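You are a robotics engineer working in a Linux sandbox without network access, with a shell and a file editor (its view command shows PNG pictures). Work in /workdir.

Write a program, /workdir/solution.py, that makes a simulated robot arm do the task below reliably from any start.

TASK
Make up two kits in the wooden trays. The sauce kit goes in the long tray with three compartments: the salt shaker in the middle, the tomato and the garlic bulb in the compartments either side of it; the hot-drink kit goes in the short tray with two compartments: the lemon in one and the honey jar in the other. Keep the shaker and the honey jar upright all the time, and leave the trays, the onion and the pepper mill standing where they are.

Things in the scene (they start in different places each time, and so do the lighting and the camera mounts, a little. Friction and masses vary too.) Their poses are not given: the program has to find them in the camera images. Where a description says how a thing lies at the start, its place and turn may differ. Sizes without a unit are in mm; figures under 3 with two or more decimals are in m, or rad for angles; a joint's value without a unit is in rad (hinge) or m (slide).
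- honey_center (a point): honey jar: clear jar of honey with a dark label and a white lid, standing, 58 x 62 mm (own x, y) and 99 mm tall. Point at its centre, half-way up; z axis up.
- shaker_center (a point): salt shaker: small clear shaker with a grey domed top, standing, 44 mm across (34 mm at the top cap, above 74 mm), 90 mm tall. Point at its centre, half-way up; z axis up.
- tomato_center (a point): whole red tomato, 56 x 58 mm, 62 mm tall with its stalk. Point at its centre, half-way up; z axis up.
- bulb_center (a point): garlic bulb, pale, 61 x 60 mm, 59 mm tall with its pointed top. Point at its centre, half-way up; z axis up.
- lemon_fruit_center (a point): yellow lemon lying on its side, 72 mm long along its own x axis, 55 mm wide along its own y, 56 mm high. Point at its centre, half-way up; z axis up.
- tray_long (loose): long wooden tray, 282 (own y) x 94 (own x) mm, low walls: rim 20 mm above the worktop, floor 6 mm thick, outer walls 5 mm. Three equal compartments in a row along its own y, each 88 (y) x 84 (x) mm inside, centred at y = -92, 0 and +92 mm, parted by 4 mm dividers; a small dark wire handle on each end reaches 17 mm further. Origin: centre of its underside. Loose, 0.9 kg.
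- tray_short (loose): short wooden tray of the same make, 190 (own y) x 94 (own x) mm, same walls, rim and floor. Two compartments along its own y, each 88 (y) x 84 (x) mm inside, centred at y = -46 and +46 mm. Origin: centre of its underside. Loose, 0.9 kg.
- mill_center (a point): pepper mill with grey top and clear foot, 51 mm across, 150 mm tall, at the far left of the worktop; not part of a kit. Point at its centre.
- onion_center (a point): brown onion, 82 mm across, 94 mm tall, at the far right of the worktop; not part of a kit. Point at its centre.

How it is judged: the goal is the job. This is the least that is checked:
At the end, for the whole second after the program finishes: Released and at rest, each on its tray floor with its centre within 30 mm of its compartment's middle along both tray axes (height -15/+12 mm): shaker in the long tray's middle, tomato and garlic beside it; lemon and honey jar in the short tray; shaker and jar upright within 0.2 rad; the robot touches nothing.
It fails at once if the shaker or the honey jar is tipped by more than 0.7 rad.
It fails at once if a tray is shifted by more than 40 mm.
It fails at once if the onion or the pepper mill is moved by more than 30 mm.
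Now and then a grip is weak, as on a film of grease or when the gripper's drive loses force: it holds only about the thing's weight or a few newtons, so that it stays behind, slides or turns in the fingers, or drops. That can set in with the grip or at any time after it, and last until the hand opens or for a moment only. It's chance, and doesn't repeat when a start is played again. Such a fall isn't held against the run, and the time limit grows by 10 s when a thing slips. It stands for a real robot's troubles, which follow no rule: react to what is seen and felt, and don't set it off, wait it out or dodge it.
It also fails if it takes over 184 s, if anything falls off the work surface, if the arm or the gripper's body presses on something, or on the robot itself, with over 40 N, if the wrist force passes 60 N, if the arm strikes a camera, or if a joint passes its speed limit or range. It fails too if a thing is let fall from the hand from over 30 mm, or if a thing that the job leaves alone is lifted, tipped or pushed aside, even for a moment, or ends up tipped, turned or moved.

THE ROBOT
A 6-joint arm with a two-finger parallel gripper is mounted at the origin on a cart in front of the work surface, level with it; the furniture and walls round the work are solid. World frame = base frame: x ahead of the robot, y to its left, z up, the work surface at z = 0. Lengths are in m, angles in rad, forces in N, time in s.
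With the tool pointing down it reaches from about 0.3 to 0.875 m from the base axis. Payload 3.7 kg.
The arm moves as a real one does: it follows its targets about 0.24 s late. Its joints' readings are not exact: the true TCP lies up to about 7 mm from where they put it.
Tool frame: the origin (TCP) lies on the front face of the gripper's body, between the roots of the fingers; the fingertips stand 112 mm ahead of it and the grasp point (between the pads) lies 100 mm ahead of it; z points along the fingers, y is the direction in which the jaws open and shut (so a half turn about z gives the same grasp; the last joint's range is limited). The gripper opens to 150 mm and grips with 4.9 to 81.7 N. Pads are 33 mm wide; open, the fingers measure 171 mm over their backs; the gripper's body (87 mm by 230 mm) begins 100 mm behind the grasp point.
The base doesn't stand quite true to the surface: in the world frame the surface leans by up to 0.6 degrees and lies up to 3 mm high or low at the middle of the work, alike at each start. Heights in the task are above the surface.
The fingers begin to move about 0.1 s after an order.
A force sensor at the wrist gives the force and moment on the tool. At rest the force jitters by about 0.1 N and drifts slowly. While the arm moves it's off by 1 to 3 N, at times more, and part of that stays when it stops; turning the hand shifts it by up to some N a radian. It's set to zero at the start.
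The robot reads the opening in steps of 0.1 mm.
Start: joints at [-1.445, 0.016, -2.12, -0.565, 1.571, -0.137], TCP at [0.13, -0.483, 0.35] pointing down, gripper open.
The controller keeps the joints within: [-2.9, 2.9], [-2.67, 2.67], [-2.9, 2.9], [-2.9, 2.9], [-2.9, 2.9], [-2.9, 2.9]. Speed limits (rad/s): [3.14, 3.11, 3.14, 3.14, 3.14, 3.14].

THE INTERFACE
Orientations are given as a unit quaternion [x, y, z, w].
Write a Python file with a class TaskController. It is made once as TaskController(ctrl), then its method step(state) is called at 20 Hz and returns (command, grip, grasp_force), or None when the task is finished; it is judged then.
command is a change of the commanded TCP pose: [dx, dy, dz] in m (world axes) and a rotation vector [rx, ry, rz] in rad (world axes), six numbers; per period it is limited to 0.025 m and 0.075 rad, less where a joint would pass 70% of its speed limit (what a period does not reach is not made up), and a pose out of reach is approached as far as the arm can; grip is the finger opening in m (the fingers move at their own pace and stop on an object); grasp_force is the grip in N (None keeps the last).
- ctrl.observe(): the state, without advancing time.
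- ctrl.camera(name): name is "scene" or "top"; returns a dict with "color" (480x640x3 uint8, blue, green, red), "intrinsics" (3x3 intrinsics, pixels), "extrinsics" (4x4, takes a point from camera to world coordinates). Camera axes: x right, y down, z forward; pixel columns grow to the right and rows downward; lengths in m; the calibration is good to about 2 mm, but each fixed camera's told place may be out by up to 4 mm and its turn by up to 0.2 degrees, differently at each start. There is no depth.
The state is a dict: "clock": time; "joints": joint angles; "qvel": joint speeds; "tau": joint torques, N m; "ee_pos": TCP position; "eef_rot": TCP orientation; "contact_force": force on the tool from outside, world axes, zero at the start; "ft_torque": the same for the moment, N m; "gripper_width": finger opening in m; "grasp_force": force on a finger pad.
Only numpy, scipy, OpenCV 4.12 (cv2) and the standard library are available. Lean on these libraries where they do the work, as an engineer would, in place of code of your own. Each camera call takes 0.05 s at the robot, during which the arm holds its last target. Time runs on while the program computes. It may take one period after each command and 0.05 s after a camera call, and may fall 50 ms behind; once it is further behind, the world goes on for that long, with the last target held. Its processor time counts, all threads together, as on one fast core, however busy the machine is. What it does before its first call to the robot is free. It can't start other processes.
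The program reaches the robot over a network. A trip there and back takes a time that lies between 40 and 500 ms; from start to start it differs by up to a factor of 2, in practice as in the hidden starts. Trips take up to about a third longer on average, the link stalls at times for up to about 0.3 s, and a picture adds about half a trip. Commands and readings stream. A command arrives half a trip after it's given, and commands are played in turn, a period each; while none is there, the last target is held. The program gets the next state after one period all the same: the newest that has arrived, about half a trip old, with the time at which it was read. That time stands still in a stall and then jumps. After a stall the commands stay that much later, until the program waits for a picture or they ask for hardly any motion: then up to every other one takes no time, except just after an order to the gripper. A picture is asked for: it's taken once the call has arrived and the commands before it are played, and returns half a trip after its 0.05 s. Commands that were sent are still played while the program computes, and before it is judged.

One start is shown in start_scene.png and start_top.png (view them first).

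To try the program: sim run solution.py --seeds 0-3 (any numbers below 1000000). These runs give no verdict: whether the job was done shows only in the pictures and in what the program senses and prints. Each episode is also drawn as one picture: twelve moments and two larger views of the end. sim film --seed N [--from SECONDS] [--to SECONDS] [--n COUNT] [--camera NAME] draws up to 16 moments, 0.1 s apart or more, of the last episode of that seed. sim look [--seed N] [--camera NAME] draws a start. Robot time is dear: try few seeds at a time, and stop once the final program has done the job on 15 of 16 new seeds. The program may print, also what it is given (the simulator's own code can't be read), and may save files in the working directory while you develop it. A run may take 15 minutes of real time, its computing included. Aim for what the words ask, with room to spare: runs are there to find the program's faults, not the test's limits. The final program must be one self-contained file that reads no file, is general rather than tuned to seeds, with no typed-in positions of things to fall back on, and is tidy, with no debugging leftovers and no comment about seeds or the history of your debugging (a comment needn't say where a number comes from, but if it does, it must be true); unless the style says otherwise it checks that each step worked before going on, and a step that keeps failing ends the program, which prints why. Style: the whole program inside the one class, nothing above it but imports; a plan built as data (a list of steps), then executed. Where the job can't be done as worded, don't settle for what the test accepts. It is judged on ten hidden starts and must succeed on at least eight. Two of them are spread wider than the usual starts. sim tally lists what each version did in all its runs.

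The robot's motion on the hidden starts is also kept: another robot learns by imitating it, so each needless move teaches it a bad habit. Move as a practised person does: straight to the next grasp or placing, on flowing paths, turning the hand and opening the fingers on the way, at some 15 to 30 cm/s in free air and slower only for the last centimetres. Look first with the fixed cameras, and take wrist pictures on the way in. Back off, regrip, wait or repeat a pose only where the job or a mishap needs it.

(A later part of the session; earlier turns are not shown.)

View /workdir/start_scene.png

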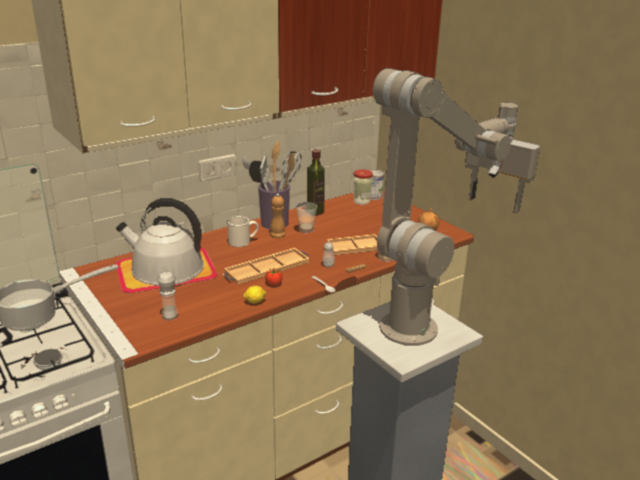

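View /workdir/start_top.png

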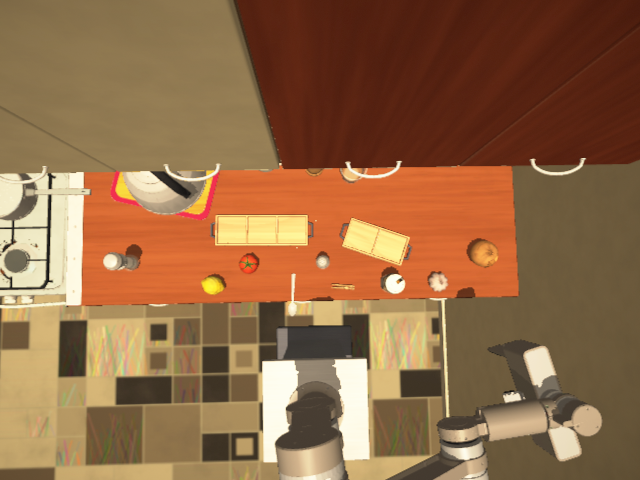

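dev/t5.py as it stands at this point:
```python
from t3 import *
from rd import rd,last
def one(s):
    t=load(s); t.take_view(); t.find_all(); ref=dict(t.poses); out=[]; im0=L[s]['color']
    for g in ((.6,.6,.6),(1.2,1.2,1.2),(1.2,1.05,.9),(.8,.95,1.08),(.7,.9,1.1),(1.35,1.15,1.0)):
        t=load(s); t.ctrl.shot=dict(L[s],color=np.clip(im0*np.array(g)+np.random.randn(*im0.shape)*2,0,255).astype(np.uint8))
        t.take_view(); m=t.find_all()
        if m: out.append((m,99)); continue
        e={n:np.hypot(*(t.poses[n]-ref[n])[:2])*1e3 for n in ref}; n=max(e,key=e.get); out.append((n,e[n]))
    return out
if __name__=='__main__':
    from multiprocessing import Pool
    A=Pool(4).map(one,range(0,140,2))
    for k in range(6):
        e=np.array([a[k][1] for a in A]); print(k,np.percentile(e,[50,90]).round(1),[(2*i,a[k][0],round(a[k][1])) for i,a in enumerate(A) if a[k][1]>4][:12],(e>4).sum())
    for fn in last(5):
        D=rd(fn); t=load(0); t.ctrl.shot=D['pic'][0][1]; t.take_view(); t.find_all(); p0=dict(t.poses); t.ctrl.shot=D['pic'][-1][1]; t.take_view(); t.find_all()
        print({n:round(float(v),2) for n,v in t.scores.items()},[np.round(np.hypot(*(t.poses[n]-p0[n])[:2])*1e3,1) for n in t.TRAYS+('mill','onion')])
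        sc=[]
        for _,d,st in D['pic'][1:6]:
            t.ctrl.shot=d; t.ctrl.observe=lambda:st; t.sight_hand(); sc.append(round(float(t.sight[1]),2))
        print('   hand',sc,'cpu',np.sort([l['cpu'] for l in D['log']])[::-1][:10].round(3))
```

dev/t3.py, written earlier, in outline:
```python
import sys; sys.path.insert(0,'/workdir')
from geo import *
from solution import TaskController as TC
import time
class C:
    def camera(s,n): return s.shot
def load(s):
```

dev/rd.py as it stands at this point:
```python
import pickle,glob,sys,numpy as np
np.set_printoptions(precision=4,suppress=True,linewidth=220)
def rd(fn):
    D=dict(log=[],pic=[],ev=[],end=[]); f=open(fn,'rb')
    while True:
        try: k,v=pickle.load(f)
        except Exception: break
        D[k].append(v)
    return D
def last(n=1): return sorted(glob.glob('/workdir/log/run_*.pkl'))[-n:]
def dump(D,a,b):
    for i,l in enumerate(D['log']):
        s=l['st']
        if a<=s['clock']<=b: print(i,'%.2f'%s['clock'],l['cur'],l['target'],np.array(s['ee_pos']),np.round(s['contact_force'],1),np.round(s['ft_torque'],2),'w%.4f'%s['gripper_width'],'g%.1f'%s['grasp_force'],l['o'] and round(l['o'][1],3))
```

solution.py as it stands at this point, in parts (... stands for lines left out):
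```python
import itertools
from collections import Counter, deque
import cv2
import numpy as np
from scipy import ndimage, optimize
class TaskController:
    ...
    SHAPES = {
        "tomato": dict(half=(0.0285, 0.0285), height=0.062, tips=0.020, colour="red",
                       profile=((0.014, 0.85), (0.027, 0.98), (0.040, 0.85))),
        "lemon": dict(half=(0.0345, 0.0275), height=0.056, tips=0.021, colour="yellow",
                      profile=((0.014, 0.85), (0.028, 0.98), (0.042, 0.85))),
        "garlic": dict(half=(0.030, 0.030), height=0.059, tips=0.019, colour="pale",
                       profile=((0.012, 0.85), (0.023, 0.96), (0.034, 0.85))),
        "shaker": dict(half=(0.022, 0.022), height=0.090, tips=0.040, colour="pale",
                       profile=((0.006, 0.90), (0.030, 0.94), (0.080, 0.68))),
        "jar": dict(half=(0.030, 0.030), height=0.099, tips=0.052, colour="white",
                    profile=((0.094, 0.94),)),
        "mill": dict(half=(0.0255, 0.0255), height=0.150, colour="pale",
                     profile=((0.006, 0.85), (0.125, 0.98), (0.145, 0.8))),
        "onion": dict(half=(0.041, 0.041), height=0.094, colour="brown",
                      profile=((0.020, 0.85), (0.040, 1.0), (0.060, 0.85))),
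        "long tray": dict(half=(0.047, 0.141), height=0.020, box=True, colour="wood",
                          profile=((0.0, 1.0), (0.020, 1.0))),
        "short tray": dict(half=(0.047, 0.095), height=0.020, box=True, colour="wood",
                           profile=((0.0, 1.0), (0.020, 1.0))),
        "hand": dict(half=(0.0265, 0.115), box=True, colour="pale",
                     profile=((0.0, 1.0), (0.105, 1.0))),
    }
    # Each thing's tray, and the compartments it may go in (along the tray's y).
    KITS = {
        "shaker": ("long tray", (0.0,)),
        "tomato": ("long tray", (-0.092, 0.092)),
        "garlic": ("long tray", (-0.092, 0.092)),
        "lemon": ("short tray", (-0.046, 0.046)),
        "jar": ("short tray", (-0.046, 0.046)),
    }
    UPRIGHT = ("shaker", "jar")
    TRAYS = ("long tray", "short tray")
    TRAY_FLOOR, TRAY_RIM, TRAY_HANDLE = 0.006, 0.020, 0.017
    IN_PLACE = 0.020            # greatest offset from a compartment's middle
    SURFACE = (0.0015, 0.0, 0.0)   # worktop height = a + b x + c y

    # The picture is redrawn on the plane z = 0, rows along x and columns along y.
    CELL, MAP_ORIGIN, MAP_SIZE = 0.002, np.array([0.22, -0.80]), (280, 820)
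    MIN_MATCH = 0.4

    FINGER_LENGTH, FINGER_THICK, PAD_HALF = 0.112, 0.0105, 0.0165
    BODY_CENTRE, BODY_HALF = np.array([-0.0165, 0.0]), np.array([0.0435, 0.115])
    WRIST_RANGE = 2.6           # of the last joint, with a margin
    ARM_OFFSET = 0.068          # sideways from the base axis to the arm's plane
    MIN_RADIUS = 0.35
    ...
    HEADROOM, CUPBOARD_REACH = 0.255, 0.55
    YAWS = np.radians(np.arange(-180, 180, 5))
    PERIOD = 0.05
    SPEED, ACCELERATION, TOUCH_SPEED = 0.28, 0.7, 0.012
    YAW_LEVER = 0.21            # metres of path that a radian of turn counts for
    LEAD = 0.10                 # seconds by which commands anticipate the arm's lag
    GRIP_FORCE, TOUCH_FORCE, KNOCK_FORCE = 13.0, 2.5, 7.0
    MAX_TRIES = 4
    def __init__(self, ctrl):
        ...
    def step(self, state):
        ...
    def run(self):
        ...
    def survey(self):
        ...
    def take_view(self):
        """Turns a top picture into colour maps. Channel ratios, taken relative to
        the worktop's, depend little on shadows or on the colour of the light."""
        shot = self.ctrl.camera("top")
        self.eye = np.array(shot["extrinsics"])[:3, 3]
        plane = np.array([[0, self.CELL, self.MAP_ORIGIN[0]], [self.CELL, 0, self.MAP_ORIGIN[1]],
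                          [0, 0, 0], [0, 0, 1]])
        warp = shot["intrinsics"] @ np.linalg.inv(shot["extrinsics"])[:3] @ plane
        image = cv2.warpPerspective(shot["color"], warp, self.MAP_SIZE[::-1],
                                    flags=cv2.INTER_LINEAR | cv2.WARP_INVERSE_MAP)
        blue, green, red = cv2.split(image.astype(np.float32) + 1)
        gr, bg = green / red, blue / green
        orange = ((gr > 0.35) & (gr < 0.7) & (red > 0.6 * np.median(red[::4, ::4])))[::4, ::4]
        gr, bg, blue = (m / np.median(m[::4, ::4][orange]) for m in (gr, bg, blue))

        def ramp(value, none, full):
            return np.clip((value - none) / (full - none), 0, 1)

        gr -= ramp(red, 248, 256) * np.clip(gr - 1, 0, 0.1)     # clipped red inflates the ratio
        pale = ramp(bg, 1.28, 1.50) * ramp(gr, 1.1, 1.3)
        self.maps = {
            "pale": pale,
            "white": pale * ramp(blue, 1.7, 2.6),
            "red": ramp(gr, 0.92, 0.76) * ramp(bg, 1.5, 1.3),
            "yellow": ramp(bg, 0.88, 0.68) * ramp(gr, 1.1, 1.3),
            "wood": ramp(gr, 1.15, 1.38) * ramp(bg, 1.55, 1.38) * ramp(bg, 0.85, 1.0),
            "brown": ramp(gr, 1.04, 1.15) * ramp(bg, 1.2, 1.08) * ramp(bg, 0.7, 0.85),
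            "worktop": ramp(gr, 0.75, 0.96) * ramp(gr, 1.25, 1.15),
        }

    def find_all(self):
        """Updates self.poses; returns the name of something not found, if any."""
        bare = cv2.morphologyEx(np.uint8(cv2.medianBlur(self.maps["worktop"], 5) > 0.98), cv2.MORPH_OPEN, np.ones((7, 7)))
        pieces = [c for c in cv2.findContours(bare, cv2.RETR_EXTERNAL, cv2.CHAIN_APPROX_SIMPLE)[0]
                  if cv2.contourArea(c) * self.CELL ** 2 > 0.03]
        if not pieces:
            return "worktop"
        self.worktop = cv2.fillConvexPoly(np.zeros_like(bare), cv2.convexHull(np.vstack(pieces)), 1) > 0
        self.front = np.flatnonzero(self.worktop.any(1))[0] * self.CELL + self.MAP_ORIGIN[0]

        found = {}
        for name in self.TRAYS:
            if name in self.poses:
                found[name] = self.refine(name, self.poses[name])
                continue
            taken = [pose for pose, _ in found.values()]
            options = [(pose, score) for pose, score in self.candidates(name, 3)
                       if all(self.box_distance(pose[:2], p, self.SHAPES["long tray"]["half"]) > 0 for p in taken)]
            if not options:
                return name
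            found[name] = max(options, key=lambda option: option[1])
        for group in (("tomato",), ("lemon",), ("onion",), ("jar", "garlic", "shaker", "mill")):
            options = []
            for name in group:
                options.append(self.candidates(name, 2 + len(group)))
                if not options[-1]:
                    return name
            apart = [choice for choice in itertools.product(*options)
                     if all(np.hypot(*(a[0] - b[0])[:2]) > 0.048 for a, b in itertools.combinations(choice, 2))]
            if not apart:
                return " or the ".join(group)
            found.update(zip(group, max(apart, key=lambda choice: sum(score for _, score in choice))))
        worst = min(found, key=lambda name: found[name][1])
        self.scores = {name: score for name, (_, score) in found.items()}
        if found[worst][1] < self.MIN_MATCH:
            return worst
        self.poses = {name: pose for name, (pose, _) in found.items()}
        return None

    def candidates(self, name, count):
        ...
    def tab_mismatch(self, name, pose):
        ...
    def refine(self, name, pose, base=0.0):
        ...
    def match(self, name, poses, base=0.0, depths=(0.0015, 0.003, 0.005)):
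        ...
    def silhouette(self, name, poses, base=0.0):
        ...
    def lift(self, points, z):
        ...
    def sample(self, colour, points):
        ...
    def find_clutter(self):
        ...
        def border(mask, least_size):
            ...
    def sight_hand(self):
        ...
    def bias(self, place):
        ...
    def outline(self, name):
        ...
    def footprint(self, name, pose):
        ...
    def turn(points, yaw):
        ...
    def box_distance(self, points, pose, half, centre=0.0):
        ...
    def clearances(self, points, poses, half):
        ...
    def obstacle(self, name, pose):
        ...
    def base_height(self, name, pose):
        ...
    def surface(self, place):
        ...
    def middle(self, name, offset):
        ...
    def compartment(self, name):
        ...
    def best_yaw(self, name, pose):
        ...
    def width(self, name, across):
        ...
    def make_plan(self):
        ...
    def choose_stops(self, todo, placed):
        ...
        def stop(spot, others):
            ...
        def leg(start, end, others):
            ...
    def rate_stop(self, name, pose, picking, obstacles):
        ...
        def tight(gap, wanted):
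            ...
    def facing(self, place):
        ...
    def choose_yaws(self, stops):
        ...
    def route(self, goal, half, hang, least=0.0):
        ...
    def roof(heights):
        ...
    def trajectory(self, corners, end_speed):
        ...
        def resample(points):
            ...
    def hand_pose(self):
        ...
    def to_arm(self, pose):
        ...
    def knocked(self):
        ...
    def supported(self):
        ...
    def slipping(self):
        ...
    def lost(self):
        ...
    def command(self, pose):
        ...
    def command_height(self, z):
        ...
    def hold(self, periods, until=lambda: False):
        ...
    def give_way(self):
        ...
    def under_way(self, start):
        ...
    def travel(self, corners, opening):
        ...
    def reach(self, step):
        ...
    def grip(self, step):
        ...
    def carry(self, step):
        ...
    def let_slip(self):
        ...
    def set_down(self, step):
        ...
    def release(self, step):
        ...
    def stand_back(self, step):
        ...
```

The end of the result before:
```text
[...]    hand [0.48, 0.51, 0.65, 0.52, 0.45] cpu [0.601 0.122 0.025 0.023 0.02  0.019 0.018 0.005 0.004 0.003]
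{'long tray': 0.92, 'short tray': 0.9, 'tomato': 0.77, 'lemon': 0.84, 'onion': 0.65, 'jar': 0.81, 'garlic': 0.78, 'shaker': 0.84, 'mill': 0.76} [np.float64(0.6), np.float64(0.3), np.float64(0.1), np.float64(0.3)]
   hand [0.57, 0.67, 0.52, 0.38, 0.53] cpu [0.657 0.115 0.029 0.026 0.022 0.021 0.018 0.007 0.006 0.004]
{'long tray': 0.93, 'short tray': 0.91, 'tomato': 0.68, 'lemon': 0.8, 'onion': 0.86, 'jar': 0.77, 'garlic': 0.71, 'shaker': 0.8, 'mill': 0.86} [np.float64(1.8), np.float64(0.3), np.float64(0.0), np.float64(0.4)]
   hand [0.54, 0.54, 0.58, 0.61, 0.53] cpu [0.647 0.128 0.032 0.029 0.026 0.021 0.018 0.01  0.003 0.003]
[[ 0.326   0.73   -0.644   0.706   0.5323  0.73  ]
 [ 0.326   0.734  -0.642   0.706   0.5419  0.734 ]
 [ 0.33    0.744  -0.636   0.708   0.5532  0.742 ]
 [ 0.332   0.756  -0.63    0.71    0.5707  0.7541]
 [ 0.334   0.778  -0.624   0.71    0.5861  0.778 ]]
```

```bash
cd /workdir; python3 - <<'E'
s=open('solution.py').read()
def R(a,b):
    global s
    assert s.count(a)==1,(a,s.count(a)); s=s.replace(a,b)
R("""        gr -= ramp(red, 248, 256) * np.clip(gr - 1, 0, 0.1)     # clipped red inflates the ratio
""","""        # A clipped channel inflates the ratio that it divides.
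        gr -= ramp(red, 248, 256) * np.clip(gr - 1, 0, 0.1)
        bg -= ramp(green, 248, 256) * np.clip(bg - 1.2, 0, 0.2)
""")
R('''        self.front = np.flatnonzero''','''        far_ends = [np.flatnonzero(column)[-1] for column in bare.T[::8] if column.any()]
        self.worktop[int(np.percentile(far_ends, 40)):] = False     # the red cupboard can pass for worktop
        self.front = np.flatnonzero''')
open('solution.py','w').write(s)
E
cd dev; python3 t3.py | tail -6; python3 t5.py 2>&1 | head -6; cat > t6.py <<'E'
from t3 import *
from rd import rd,last
t=load(0); V=[]
for k,fn in enumerate(last(5)):
    D=rd(fn)
    for _,d,st in D['pic'][1:6]:
        t.ctrl.shot=d; t.take_view(); t.state=st; V.append((k,t.maps,t.eye,t.hand_pose()))
def ev(hx,hy,z0,z1):
    t.SHAPES['hand']=dict(half=(hx,hy),box=True,colour='pale',profile=((z0,1.),(z1,1.))); t.outlines['hand']=t.outline('hand'); R=[]
    for k,t.maps,t.eye,h in V:
        P=h[[0,1,3]]+np.mgrid[-3:4,-3:4,0:1].reshape(3,-1).T*.004
        p,sc=t.refine('hand',P[t.match('hand',P,h[2]).argmax()],h[2]); R.append((k,h[1],*(p[:2]-h[:2]),sc))
    R=np.array(R); A=np.c_[R[:,1],np.eye(5)[R[:,0].astype(int)]]; c=np.linalg.lstsq(A,R[:,3],rcond=None)[0]
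    print(hx,hy,z0,z1,'score %.3f min %.3f slope %.4f resid %.2f'%(R[:,4].mean(),R[:,4].min(),c[0],np.std(R[:,3]-A@c)*1e3))
for a in [(.0265,.115,0,.105),(.0265,.115,0,.115),(.0265,.115,.0,.125),(.0265,.115,.01,.105),(.0265,.115,.01,.115),(.0265,.115,.02,.115),(.0265,.115,-.01,.115),(.0265,.115,0,.095),(.0275,.115,0,.105),(.0255,.115,0,.105),(.0265,.113,0,.105),(.0265,.117,0,.105),(.0265,.113,0.01,.115)]: ev(*a)
E
python3 t6.py
```

```text
['long tray', 'short tray', 'tomato', 'lemon', 'onion', 'jar', 'garlic', 'shaker', 'mill']
[[0.8297 0.8485 0.6443 0.7614 0.6046 0.7419 0.7122 0.7282 0.708 ]
 [0.8564 0.864  0.6979 0.8116 0.6911 0.7937 0.7929 0.7659 0.7655]
 [0.9167 0.9132 0.7922 0.8613 0.7952 0.8606 0.852  0.8897 0.819 ]]
[102  77 130  71  20  23  71 108  33]
time [0.2376 0.1166] [0.3061 0.188 ]
0 [0.5 1.3] [] 0
1 [0.6 2. ] [(2, 'onion', 99), (42, 'onion', 99), (60, 'onion', 99), (92, 'onion', 99), (94, 'onion', 99), (116, 'onion', 99), (130, 'tomato', 4)] 7
2 [0.4 0.7] [] 0
3 [0.4 0.8] [] 0
4 [0.4 1. ] [(34, 'onion', 99), (60, 'onion', 99), (86, 'onion', 99)] 3
5 [0.4 0.8] [] 0
0.0265 0.115 0 0.105 score 0.531 min 0.379 slope 0.0076 resid 0.61
0.0265 0.115 0 0.115 score 0.516 min 0.293 slope 0.0006 resid 0.96
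0.0265 0.115 0.0 0.125 score 0.481 min 0.256 slope -0.0029 resid 1.96
0.0265 0.115 0.01 0.105 score 0.523 min 0.363 slope 0.0049 resid 0.68
0.0265 0.115 0.01 0.115 score 0.535 min 0.347 slope -0.0015 resid 0.64
0.0265 0.115 0.02 0.115 score 0.537 min 0.371 slope -0.0034 resid 0.52
0.0265 0.115 -0.01 0.115 score 0.491 min 0.257 slope 0.0037 resid 1.57
0.0265 0.115 0 0.095 score 0.492 min 0.355 slope 0.0133 resid 0.87
0.0275 0.115 0 0.105 score 0.546 min 0.342 slope 0.0073 resid 0.73
0.0255 0.115 0 0.105 score 0.483 min 0.368 slope 0.0077 resid 0.73
0.0265 0.113 0 0.105 score 0.505 min 0.375 slope 0.0076 resid 1.34
0.0265 0.117 0 0.105 score 0.511 min 0.340 slope 0.0067 resid 0.91
0.0265 0.113 0.01 0.115 score 0.530 min 0.375 slope -0.0009 resid 0.99
```

```bash
cd /workdir; python3 - <<'E'
s=open('solution.py').read()
def R(a,b):
    global s
    assert s.count(a)==1,(a,s.count(a)); s=s.replace(a,b)
R('half=(0.0265, 0.115), box=True','half=(0.027, 0.115), box=True')
R('profile=((0.0, 1.0), (0.105, 1.0))','profile=((0.010, 1.0), (0.113, 1.0))')
R('MIN_MATCH = 0.4','MIN_MATCH = 0.35')
R('ramp(gr, 1.04, 1.15) * ramp(bg, 1.2, 1.08)','ramp(gr, 1.03, 1.12) * ramp(bg, 1.2, 1.08)')
open('solution.py','w').write(s)
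E
cd dev; python3 t3.py | tail -6; python3 t5.py 2>&1 | head -6
cat > inject_tail.py <<'E'
class Inject(Logged):
    """dev only: makes the fingers let go for a moment, to exercise the recovery"""
    def __init__(s,ctrl):
        super().__init__(ctrl); s.k=0; s.done=set(); s.left=0; s.prev=None
    def step(s,st):
        o=super().step(st)
        if o is None: return o
        s.k=s.k+1 if s.cur==s.prev else 0; s.prev=s.cur
        if s.cur and s.cur[0]=='carry' and s.cur[1] in WHEN and s.cur[1] not in s.done and s.k==WHEN[s.cur[1]][0]:
            s.done.add(s.cur[1]); s.left=WHEN[s.cur[1]][1]; s.w=st['gripper_width']+.003; print('inject',s.cur,round(st['clock'],2))
        if s.left: s.left-=1; return o[0],s.w,o[2]
        return o
TaskController = Inject
E
cd ..; (cat solution.py dev/logger.py; echo "WHEN={'jar':(0,12),'tomato':(0,8),'shaker':(0,12),'lemon':(14,3)}"; cat dev/inject_tail.py) > dev/inject.py; sim run dev/inject.py --seeds 5; cd dev; python3 plot.py 1
```

View /tmp/a.png

```text
['long tray', 'short tray', 'tomato', 'lemon', 'onion', 'jar', 'garlic', 'shaker', 'mill']
[[0.8297 0.8485 0.6443 0.7614 0.5558 0.7419 0.7122 0.7282 0.708 ]
 [0.8564 0.864  0.6979 0.8116 0.6262 0.7937 0.7929 0.7659 0.7655]
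 [0.9167 0.9132 0.7922 0.8613 0.7403 0.8606 0.852  0.8897 0.819 ]]
[102  77 130  71 102  23  71 108  33]
time [0.2403 0.1174] [0.3387 0.1878]
0 [0.7 1.8] [] 0
1 [0.7 3.1] [(2, 'onion', 99), (92, 'onion', 99), (94, 'onion', 99), (112, 'onion', 99), (114, 'short tray', 99), (116, 'onion', 99), (130, 'tomato', 5)] 7
2 [0.5 1.5] [] 0
3 [0.5 1.5] [] 0
4 [0.6 1.7] [(60, 'onion', 99), (86, 'onion', 99)] 2
5 [0.5 1.6] [] 0
seed 5: ran (56.13 s, 1.48 s of it while the program computed)
  peaks (forces smoothed over 0.04 s; joint_speed as a share of its limit): {'wrist_N': 14.19, 'joint_speed': 0.39}
  printed:
    /workdir/log/run_1799218242_3eb2.pkl
    inject ('carry', 'tomato') 3.23
    The tomato is slipping in the fingers.
    Step 'carry' failed: the tomato slipped out of the fingers.
    inject ('carry', 'lemon') 15.07
    The lemon is slipping in the fingers.
    Step 'carry' failed: the lemon slipped out of the fingers.
    inject ('carry', 'shaker') 20.6
    The shaker is slipping in the fingers.
    Step 'carry' failed: the shaker slipped out of the fingers.
    inject ('carry', 'jar') 43.77
    The jar is slipping in the fingers.
    Step 'carry' failed: the jar slipped out of the fingers.
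    Both kits are made up.
seed 5 drawn, picture: /workdir/pics/film_10_5.png
1 run
/workdir/log/run_1799218242_3eb2.pkl
  tomato  w 54.3>54.3 gmin 13.0 dz -0.5 dxy [ 0.17 -0.11] creep 0.50 peak 13 err [1.5 1.2]
  shaker  w 37.8>37.8 gmin 12.8 dz -2.4 dxy [ 0.05 -0.57] creep 0.70 peak 13 err [2.4 1.9]
  lemon   w 57.5>57.5 gmin 13.0 dz 0.7 dxy [0.   0.21] creep 0.30 peak 11 err [-0.3 -2.7]
  garlic  w 55.6>55.6 gmin 13.0 dz -2.8 dxy [ 0.07 -0.58] creep 0.70 peak 15 err [2.4 2.7]
  jar     w 55.9>55.9 gmin 13.0 dz 1.4 dxy [0.06 0.56] creep 0.30 peak 9 err [1.2 0.9]
  bias [[-1.2, 2.1], [-0.5, 2.8], [-1.2, 3.0], [-1.7, 2.2], [-2.5, 3.7], [-0.8, 3.3], [-2.7, 2.1], [0.1, 1.8], [0.9, 2.7]]
```

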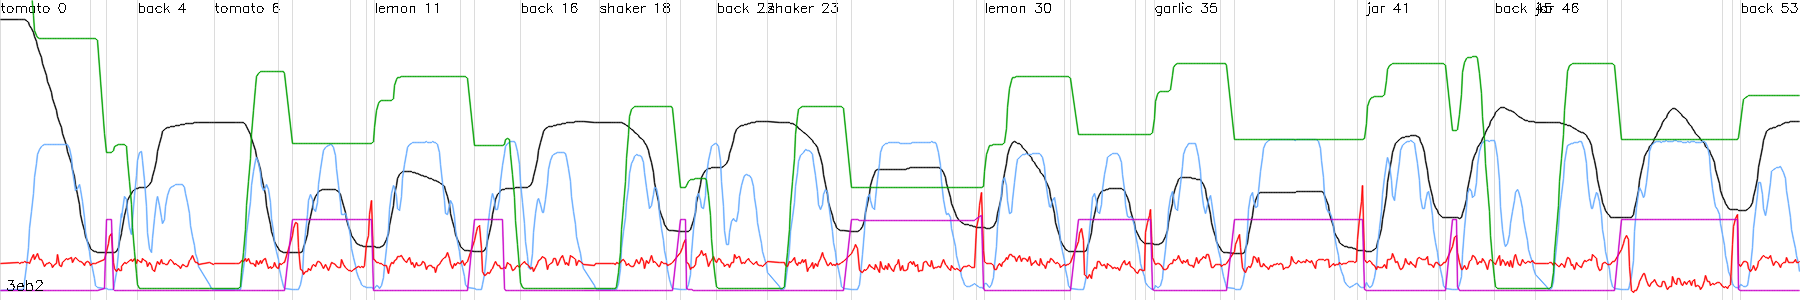

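View /workdir/pics/film_10_5.png

```bash
cd /workdir/dev; python3 -c "
from rd import *
import cv2
D=rd(last()[0]); dump(D,43.2,44.3)
for e in D['ev']:
    if e[1]=='reach': print(e[2]['thing'],e[2]['pose'],e[3][e[2]['thing']],e[2]['opening'])
ims=[cv2.resize(d['color'][170:330,90:540],None,fx=2,fy=2) for n,d,st in D['pic'] if D['log'][n]['cur'] is None or D['log'][max(n-1,0)]['cur'][0]=='stand_back']
print(len(ims)); ims+=[0*ims[0]]*(len(ims)%2); cv2.imwrite('/tmp/b.png',np.vstack([np.hstack(ims[i:i+2]) for i in range(0,len(ims),2)]))" 2>&1 | tail -50
```

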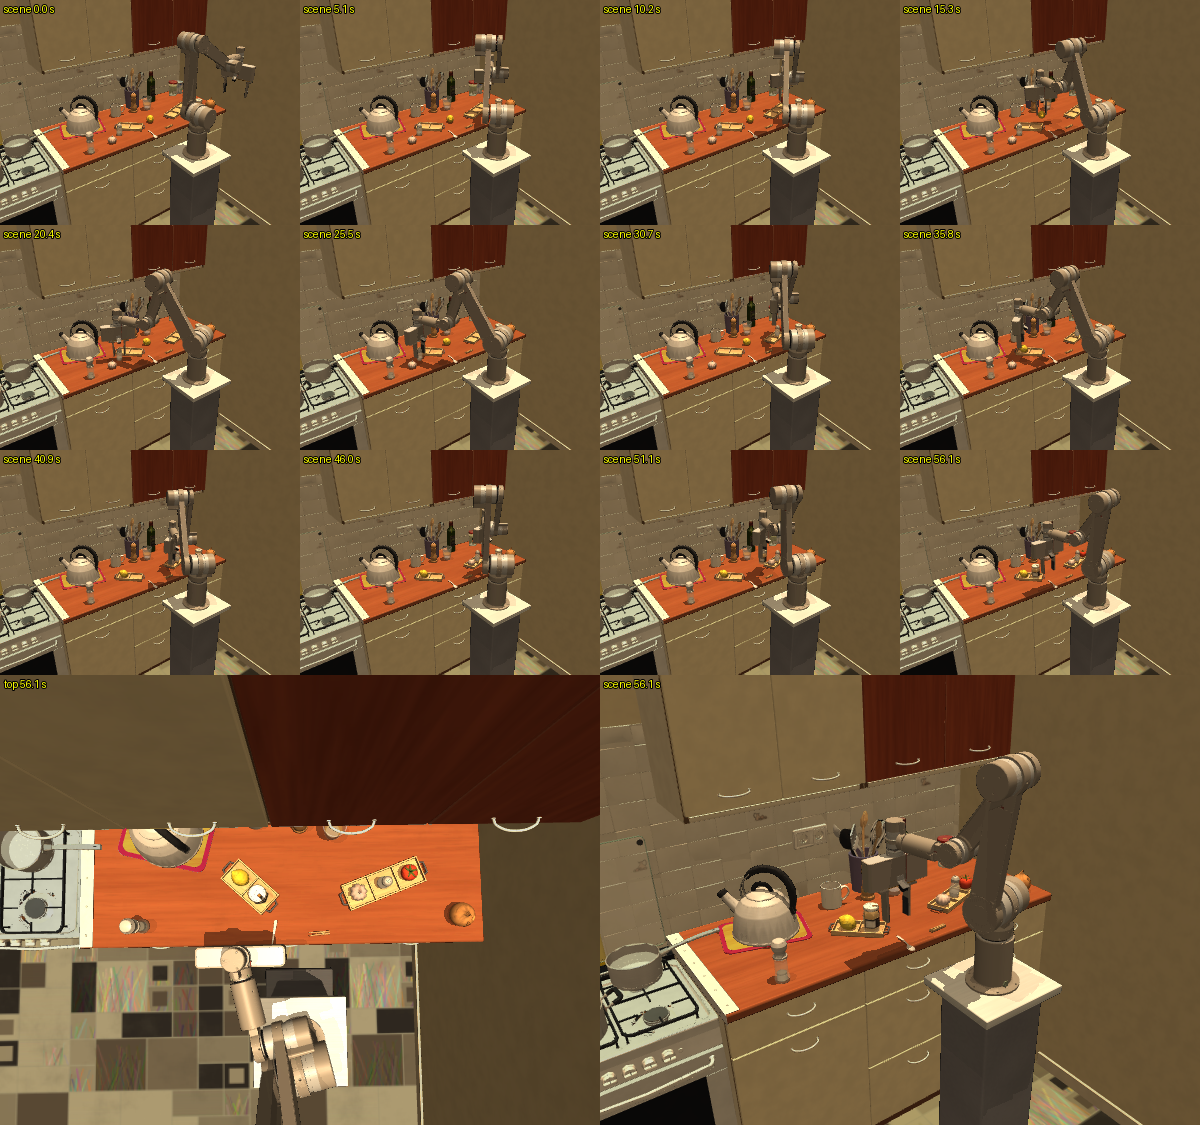

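```text
795 43.22 ('reach', 'jar') [ 0.4398 -0.4371  0.167   0.5236] [ 0.4411 -0.4355  0.211 ] [-0.  -0.6  1.2] [-0.06  0.02  0.02] w0.0840 g0.0 0.084
796 43.27 ('reach', 'jar') [ 0.4398 -0.4371  0.1649  0.5236] [ 0.4407 -0.4362  0.2019] [-0.1 -0.8 -0.3] [-0.02  0.01  0.02] w0.0840 g0.0 0.084
797 43.32 ('reach', 'jar') [ 0.4398 -0.4371  0.1639  0.5236] [ 0.4403 -0.4363  0.1936] [-0.1 -1.5 -0.2] [-0.04 -0.01  0.02] w0.0840 g0.0 0.084
798 43.37 ('reach', 'jar') [ 0.4398 -0.4371  0.1639  0.5236] [ 0.4401 -0.4364  0.1867] [ 0.2 -0.2 -0.4] [0.02 0.   0.01] w0.0840 g0.0 0.084
799 43.42 ('reach', 'jar') [ 0.4398 -0.4371  0.1655  0.5236] [ 0.44   -0.4364  0.1811] [-0.5 -0.6 -0.8] [0.01 0.   0.01] w0.0840 g0.0 0.084
800 43.47 ('reach', 'jar') [ 0.4398 -0.4371  0.1655  0.5236] [ 0.44   -0.4365  0.1767] [ 0.  -0.2  0.2] [-0.02 -0.01  0.02] w0.0840 g0.0 0.084
801 43.52 ('reach', 'jar') [ 0.4398 -0.4371  0.1655  0.5236] [ 0.44   -0.4367  0.1732] [-0.1 -0.1  0.1] [0.01 0.02 0.02] w0.0840 g0.0 0.084
802 43.57 ('grip', 'jar') [ 0.4398 -0.4371  0.1655  0.5236] [ 0.44   -0.4368  0.1705] [ 0.1 -0.3 -0.3] [ 0.01 -0.02 -0.01] w0.0840 g0.0 0.0
803 43.62 ('grip', 'jar') [ 0.4398 -0.4371  0.1655  0.5236] [ 0.4399 -0.4368  0.1686] [ 0.1 -0.8 -0.4] [-0.02 -0.02  0.02] w0.0840 g0.0 0.0
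804 43.67 ('grip', 'jar') [ 0.4398 -0.4371  0.1655  0.5236] [ 0.4399 -0.4369  0.1675] [ 0.1 -1.  -0.2] [-0.01  0.02  0.03] w0.0840 g0.0 0.0
805 43.72 ('grip', 'jar') [ 0.4398 -0.4371  0.1655  0.5236] [ 0.4399 -0.437   0.1672] [-0.  -0.6  0. ] [-0.02  0.    0.04] w0.0840 g0.0 0.0
806 43.77 ('carry', 'jar') [ 0.4397 -0.437   0.1703  0.5236] [ 0.44   -0.4371  0.167 ] [-0.1 -0.5  0.1] [-0.01  0.    0.02] w0.0833 g0.0 0.0
807 43.99 ('carry', 'jar') [ 0.4397 -0.437   0.1755  0.5236] [ 0.44   -0.4373  0.1668] [-0.7  0.4  3.1] [0.24 0.17 0.03] w0.0589 g13.0 0.0
808 44.04 ('carry', 'jar') [ 0.4397 -0.437   0.1835  0.5236] [ 0.44   -0.4374  0.1668] [-0.9  0.7  4.6] [0.3  0.25 0.02] w0.0589 g13.0 0.0
809 44.09 ('carry', 'jar') [ 0.4397 -0.4368  0.193   0.5236] [ 0.44   -0.4374  0.1668] [-0.8  0.3  5.1] [0.29 0.24 0.03] w0.0589 g13.0 0.0
810 44.14 ('carry', 'jar') [ 0.4396 -0.4361  0.2042  0.5236] [ 0.44   -0.4374  0.1668] [ 0.6 -1.   1.9] [-0.05 -0.09  0.03] w0.0595 g0.7 0.0
811 44.19 ('carry', 'jar') [ 0.4394 -0.434   0.2161  0.5236] [ 0.4397 -0.437   0.1666] [-0.1 -1.3  0.1] [-0.04 -0.01  0.03] w0.0649 g0.0 0.0
812 44.24 ('carry', 'jar') [ 0.4389 -0.4297  0.2248  0.5236] [ 0.4391 -0.4364  0.1676] [-0.2 -0.6 -1.2] [-0.01 -0.02  0.02] w0.0726 g0.0 0.0
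813 44.29 ('carry', 'jar') [ 0.4382 -0.4232  0.2288  0.5236] [ 0.4388 -0.436   0.1708] [ 0.1 -0.9 -1.1] [-0.01 -0.01  0.03] w0.0805 g0.0 0.0
tomato [ 0.3887 -0.274   0.132  -1.0472] [ 0.3887 -0.274   0.    ] 0.093
tomato [ 0.3919 -0.272   0.132  -0.1745] [ 0.3919 -0.272   0.    ] 0.081
lemon [ 0.5153 -0.0103  0.133  -0.4363] [ 0.5153 -0.0103  2.6675] 0.07902243787412357
shaker [ 0.4855  0.2765  0.152  -0.4363] [0.4855 0.2765 0.    ] 0.06799999999999999
shaker [0.4845 0.2751 0.152  0.3491] [0.4845 0.2751 0.    ] 0.068
lemon [ 0.5622 -0.0104  0.133   1.309 ] [ 0.5622 -0.0104  1.3746] 0.07906771454461545
garlic [0.4253 0.3671 0.131  0.6981] [0.4253 0.3671 0.    ] 0.08399999999999999
jar [ 0.4388 -0.4345  0.164   0.5236] [ 0.4388 -0.4345  0.    ] 0.08399999999999999
jar [ 0.4379 -0.4332  0.164   0.1745] [ 0.4379 -0.4332  0.    ] 0.08399999999999999
7
```

```bash
cd /workdir; python3 - <<'E'
s=open('solution.py').read()
def R(a,b):
    global s
    assert s.count(a)==1,(a,s.count(a)); s=s.replace(a,b)
R('ramp(gr, 1.03, 1.12) * ramp(bg, 1.2, 1.08)','ramp(gr, 1.05, 1.16) * ramp(bg, 1.2, 1.08)')
R('''        gr, bg, blue = (m / np.median(m[::4, ::4][orange]) for m in (gr, bg, blue))
''','''        unclipped = orange & (red[::4, ::4] < 250)
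        if unclipped.sum() > 0.15 * orange.sum():
            orange = unclipped
        gr, bg, blue = (m / np.median(m[::4, ::4][orange]) for m in (gr, bg, blue))
''')
R("np.clip(gr - 1, 0, 0.1)","np.clip(gr - 1, 0, 0.18)")
open('solution.py','w').write(s)
E
cd dev; python3 t3.py | tail -6; python3 t5.py 2>&1 | head -6
cat > inject2_tail.py <<'E'
class Inject(Logged):
    def __init__(s,ctrl):
        super().__init__(ctrl); s.done=set(); s.left=0; s.goal=None
        c=s.carry; r=s.release
        def carry(step):
            if step['thing']=='jar' and 'jar' not in s.done:
                step['pose'][:2]+=s.turn(np.array([-.021,0]),s.poses['short tray'][2]); step['pose'][2]+=.014
            s.goal=step['pose']; return (yield from c(step))
        def release(step):
            o=yield from r(step)
            if step['thing']=='jar' and 'jar' not in s.done: s.done.add('jar'); s.fallen.add('jar'); return 'injected lean'
            return o
        s.carry=carry; s.release=release
    def step(s,st):
        o=super().step(st)
        if o is None: return o
        if s.cur and s.cur[0]=='carry' and s.cur[1] in ('tomato','shaker','garlic') and s.cur[1] not in s.done and np.hypot(*(s.target-s.goal)[:2])<.012 and s.target[2]<s.goal[2]+{'tomato':.045,'shaker':.055,'garlic':.02}[s.cur[1]]:
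            s.done.add(s.cur[1]); s.left=3; s.w=st['gripper_width']+.003; print('inject',s.cur,round(st['clock'],2))
        if s.left: s.left-=1; return o[0],s.w,o[2]
        return o
TaskController = Inject
E
cd ..; cat solution.py dev/logger.py dev/inject2_tail.py > dev/inject.py; sim run dev/inject.py --seeds 6; cd dev; python3 plot.py 1
```

View /tmp/a.png

```text
['long tray', 'short tray', 'tomato', 'lemon', 'onion', 'jar', 'garlic', 'shaker', 'mill']
[[0.8297 0.8485 0.6443 0.7614 0.6314 0.7419 0.7122 0.7282 0.7081]
 [0.8564 0.864  0.6979 0.8116 0.7166 0.7937 0.7929 0.7659 0.7655]
 [0.9167 0.9132 0.7922 0.8613 0.8209 0.8607 0.852  0.8897 0.819 ]]
[102  77 130  71  20  23  71 108  33]
time [0.2402 0.1181] [0.3383 0.1904]
0 [0.5 0.9] [] 0
1 [ 0.8 99. ] [(10, 'garlic', 617), (30, 'garlic', 576), (60, 'onion', 99), (70, 'garlic', 602), (86, 'garlic', 99), (92, 'onion', 99), (114, 'short tray', 99), (116, 'onion', 99), (130, 'tomato', 5)] 9
2 [0.3 0.7] [] 0
3 [0.5 0.8] [] 0
4 [0.5 0.9] [(60, 'onion', 99), (86, 'onion', 99)] 2
5 [0.4 0.7] [] 0
seed 6: stopped at 30.91 s: the arm or the gripper's body pressed on something with over 40 N (gripper body/arm wrist3 on utensil_crock_c2) (30.91 s, 0.84 s of it while the program computed)
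  peaks (forces smoothed over 0.04 s; joint_speed as a share of its limit): {'wrist_N': 39.78, 'joint_speed': 0.36}
  printed:
    /workdir/log/run_1799218438_d229.pkl
    inject ('carry', 'tomato') 5.83
    The tomato is slipping in the fingers.
    inject ('carry', 'garlic') 9.58
    The garlic is slipping in the fingers.
    inject ('carry', 'shaker') 14.03
    The shaker is slipping in the fingers.
    Step 'set_down' failed: the shaker slipped out of the fingers.
    Step 'release' failed: injected lean.
seed 6 drawn, picture: /workdir/pics/film_11_6.png
1 run
/workdir/log/run_1799218438_d229.pkl
  tomato  w 56.2>58.5 gmin 0.0 dz 46.6 dxy [0.03 0.53] creep 0.00 peak 33 err nan
  garlic  w 57.8>58.8 gmin 0.0 dz 19.4 dxy [0.12 0.07] creep 0.10 peak 38 err nan
  jar     w 59.5>59.5 gmin 13.0 dz 13.0 dxy [ 0.04 -0.3 ] creep 0.45 peak 7 err nan
  lemon   w 53.7>53.7 gmin 13.0 dz -0.3 dxy [-0.02 -0.21] creep 0.45 peak 19 err nan
```

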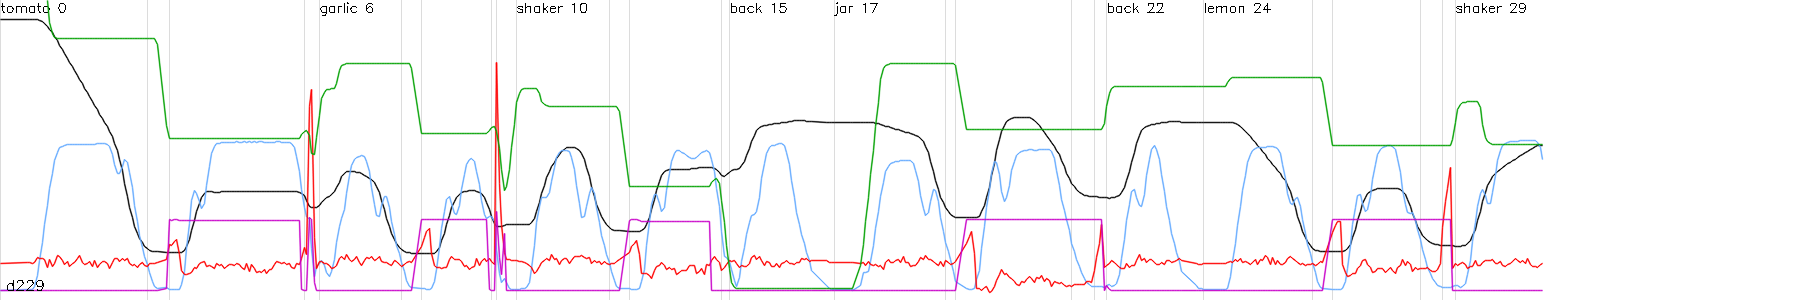

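```bash
cd /workdir/dev; python3 -c "
from t3 import *
from rd import *
D=rd(last()[0]); dump(D,5.8,6.5); dump(D,9.55,10.2)
for e in D['ev']:
    if e[1]=='reach': print(e[2]['thing'],e[2]['pose'],e[3][e[2]['thing']],e[2]['opening'])
P=[d for n,d,st in D['pic'] if n==0 or D['log'][n-1]['cur'][0]=='stand_back']
t=load(0)
for d in P:
    t.ctrl.shot=d; t.take_view(); print(t.find_all(),{n:(t.poses[n].round(3).tolist(),round(float(t.scores[n]),2)) for n in t.KITS})
ims=[cv2.resize(d['color'][140:320,90:540],None,fx=2.1,fy=2.1) for d in P]
print(len(ims)); ims+=[0*ims[0]]*(len(ims)%2); cv2.imwrite('/tmp/b.png',np.vstack([np.hstack(ims[i:i+2]) for i in range(0,len(ims),2)]))" 2>&1 | tail -50; sim film --seed 6 --from 13.8 --to 15.5 --n 12 --camera top
```

View /tmp/b.png

```text
104 5.83 ('carry', 'tomato') [ 0.5417  0.0808  0.1801 -0.4358] [0.5528 0.014  0.1912] [-0.9 -0.1 -0.9] [ 0.02 -0.01 -0.01] w0.0562 g12.9 0.0
105 5.88 ('carry', 'tomato') [ 0.5415  0.082   0.1723 -0.4349] [0.5507 0.0271 0.1911] [ 0.2  0.6 -1.1] [ 0.07 -0.01 -0.01] w0.0562 g12.9 0.0
106 5.93 ('carry', 'tomato') [ 0.5415  0.0822  0.1626 -0.4347] [0.5487 0.0393 0.1909] [-0.8  1.2 -0.1] [ 0.09 -0.01 -0.  ] w0.0562 g12.9 0.0
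107 5.98 ('carry', 'tomato') [ 0.5416  0.0813  0.1546 -0.4353] [0.547  0.0501 0.1904] [-0.7  1.4 -0.2] [ 0.11  0.02 -0.01] w0.0562 g12.9 0.0
108 6.03 ('carry', 'tomato') [ 0.5417  0.0808  0.1786 -0.4358] [0.5456 0.0593 0.1895] [-0.5  1.1  0.8] [ 0.13  0.   -0.03] w0.0575 g0.0 0.0
109 6.08 ('release', 'tomato') [ 0.5417  0.0808  0.1877 -0.4358] [0.5446 0.0665 0.1872] [-1.1  0.4  2.8] [0.09 0.03 0.01] w0.0585 g0.0 0.075
110 6.13 ('release', 'tomato') [ 0.5417  0.0808  0.1877 -0.4358] [0.544  0.0717 0.183 ] [-0.4  0.8  1.5] [ 0.09  0.01 -0.01] w0.0589 g0.0 0.075
111 6.18 ('release', 'tomato') [ 0.5417  0.0808  0.1877 -0.4358] [0.5437 0.0756 0.1777] [-2.4  4.9 29.1] [ 2.08 -0.36  0.02] w0.0571 g13.5 0.075
112 6.23 ('release', 'tomato') [ 0.5417  0.0808  0.1877 -0.4358] [0.5453 0.079  0.1767] [ 1.9  6.9 32.1] [ 2.32 -0.91  0.  ] w0.0507 g13.1 0.075
113 6.28 ('release', 'tomato') [ 0.5417  0.0808  0.1877 -0.4358] [0.5443 0.0797 0.1763] [0.4 0.9 4.8] [ 0.21 -0.2  -0.02] w0.0503 g1.4 0.075
114 6.33 ('release', 'tomato') [ 0.5417  0.0808  0.1877 -0.4358] [0.5421 0.0798 0.1764] [-1.   0.2 -1.1] [ 0.02  0.04 -0.  ] w0.0566 g0.0 0.075
115 6.38 ('reach', 'garlic') [ 0.5406  0.0818  0.1921 -0.4327] [0.5412 0.0802 0.1787] [-0.8  0.4  0.3] [ 0.02  0.   -0.01] w0.0646 g0.0 0.075
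116 6.43 ('reach', 'garlic') [ 0.5394  0.083   0.1968 -0.4291] [0.5409 0.0803 0.1814] [-0.9  0.3  0.3] [ 0.01  0.01 -0.01] w0.0710 g0.0 0.075
117 6.48 ('reach', 'garlic') [ 0.5369  0.0854  0.2037 -0.4218] [0.541  0.0804 0.1837] [-0.7  0.3 -0.1] [ 0.03  0.   -0.01] w0.0733 g0.0 0.075
176 9.58 ('carry', 'garlic') [0.5434 0.2625 0.153  0.1764] [0.5199 0.248  0.1907] [ 0.1  0.5 -0.5] [ 0.07 -0.07 -0.02] w0.0578 g13.0 0.0
177 9.63 ('carry', 'garlic') [0.5428 0.2622 0.149  0.1751] [0.527 0.252 0.189] [0.3 0.1 0.2] [ 0.07 -0.08 -0.01] w0.0578 g13.0 0.0
178 9.68 ('carry', 'garlic') [0.5426 0.2621 0.1458 0.1747] [0.5325 0.2551 0.1859] [0.3 0.3 0.8] [ 0.07 -0.09 -0.02] w0.0578 g13.0 0.0
179 9.73 ('carry', 'garlic') [0.5426 0.2621 0.1432 0.1746] [0.5363 0.2573 0.1809] [-1.   0.3  0.2] [ 0.06 -0.04 -0.02] w0.0578 g13.0 0.0
180 9.78 ('carry', 'garlic') [0.5426 0.2621 0.1672 0.1746] [0.5389 0.2588 0.1749] [0.  0.4 0.9] [ 0.05 -0.05 -0.01] w0.0592 g0.0 0.0
181 9.83 ('set_down', 'garlic') [0.5426 0.2621 0.1654 0.1746] [0.5404 0.2596 0.1682] [-0.4  0.1  0.2] [ 0.05 -0.05 -0.02] w0.0603 g0.0 0.0
182 9.88 ('set_down', 'garlic') [0.5426 0.2621 0.1636 0.1746] [0.541  0.2601 0.1619] [-0.4  0.4 -0.3] [ 0.03 -0.   -0.02] w0.0606 g0.0 0.0
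183 9.93 ('release', 'garlic') [0.5426 0.2621 0.1596 0.1746] [0.5427 0.2618 0.1591] [-7.7  5.1 37.1] [2.43 1.76 0.19] w0.0588 g14.6 0.075
184 9.98 ('release', 'garlic') [0.5426 0.2621 0.1596 0.1746] [0.5438 0.2627 0.1586] [-2.2  3.  14.7] [1.02 0.46 0.03] w0.0524 g5.9 0.075
185 10.03 ('release', 'garlic') [0.5426 0.2621 0.1596 0.1746] [0.5437 0.2623 0.1592] [-1.   1.6  7.1] [ 0.49  0.19 -0.01] w0.0445 g2.9 0.075
186 10.08 ('release', 'garlic') [0.5426 0.2621 0.1596 0.1746] [0.5431 0.2618 0.1599] [-1.2  0.9  1.9] [ 0.23  0.05 -0.03] w0.0367 g10.4 0.075
187 10.13 ('release', 'garlic') [0.5426 0.2621 0.1596 0.1746] [0.5429 0.2616 0.1605] [-0.9  0.2  0.7] [ 0.03  0.03 -0.02] w0.0384 g0.0 0.075
188 10.18 ('release', 'garlic') [0.5426 0.2621 0.1596 0.1746] [0.5429 0.2616 0.1607] [-0.7  0.   0.6] [ 0.03  0.   -0.03] w0.0446 g0.0 0.075
tomato [ 0.5116 -0.4675  0.132  -0.8727] [ 0.5116 -0.4675  0.    ] 0.093
garlic [ 0.4247  0.1948  0.131  -0.0873] [0.4247 0.1948 0.    ] 0.08399999999999999
shaker [0.4118 0.3765 0.152  0.4363] [0.4118 0.3765 0.    ] 0.068
jar [ 0.431  -0.034   0.164  -0.6109] [ 0.431 -0.034  0.   ] 0.08399999999999999
lemon [ 0.466  -0.117   0.133   0.3491] [ 0.466  -0.117   0.3931] 0.07887927288115645
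shaker [ 0.7141 -0.1256  0.152   0.    ] [ 0.7141 -0.1256  0.    ] 0.054
None {'shaker': ([0.412, 0.376, 0.0], 0.9), 'tomato': ([0.512, -0.468, 0.0], 0.78), 'garlic': ([0.425, 0.195, 0.0], 0.84), 'lemon': ([0.466, -0.118, 0.454], 0.85), 'jar': ([0.431, -0.034, 0.0], 0.87)}
None {'shaker': ([0.65, 0.236, 0.0], 0.4), 'tomato': ([0.546, 0.073, 0.0], 0.56), 'garlic': ([0.544, 0.266, 0.0], 0.78), 'lemon': ([0.466, -0.117, 0.444], 0.85), 'jar': ([0.431, -0.034, 0.0], 0.87)}
None {'shaker': ([0.65, 0.236, 0.0], 0.4), 'tomato': ([0.546, 0.073, 0.0], 0.56), 'garlic': ([0.544, 0.266, 0.0], 0.78), 'lemon': ([0.466, -0.118, 0.456], 0.85), 'jar': ([0.431, -0.034, 0.0], 0.87)}
None {'shaker': ([0.714, -0.126, 0.0], 0.36), 'tomato': ([0.546, 0.073, 0.0], 0.57), 'garlic': ([0.544, 0.266, 0.0], 0.78), 'lemon': ([0.466, -0.117, 0.392], 0.86), 'jar': ([0.653, 0.223, 0.0], 0.35)}
None {'shaker': ([0.714, -0.126, 0.0], 0.36), 'tomato': ([0.546, 0.073, 0.0], 0.57), 'garlic': ([0.544, 0.266, 0.0], 0.78), 'lemon': ([0.466, -0.117, 0.393], 0.86), 'jar': ([0.653, 0.223, 0.0], 0.35)}
5
picture: /workdir/dev/pics/part_0_6.png
```

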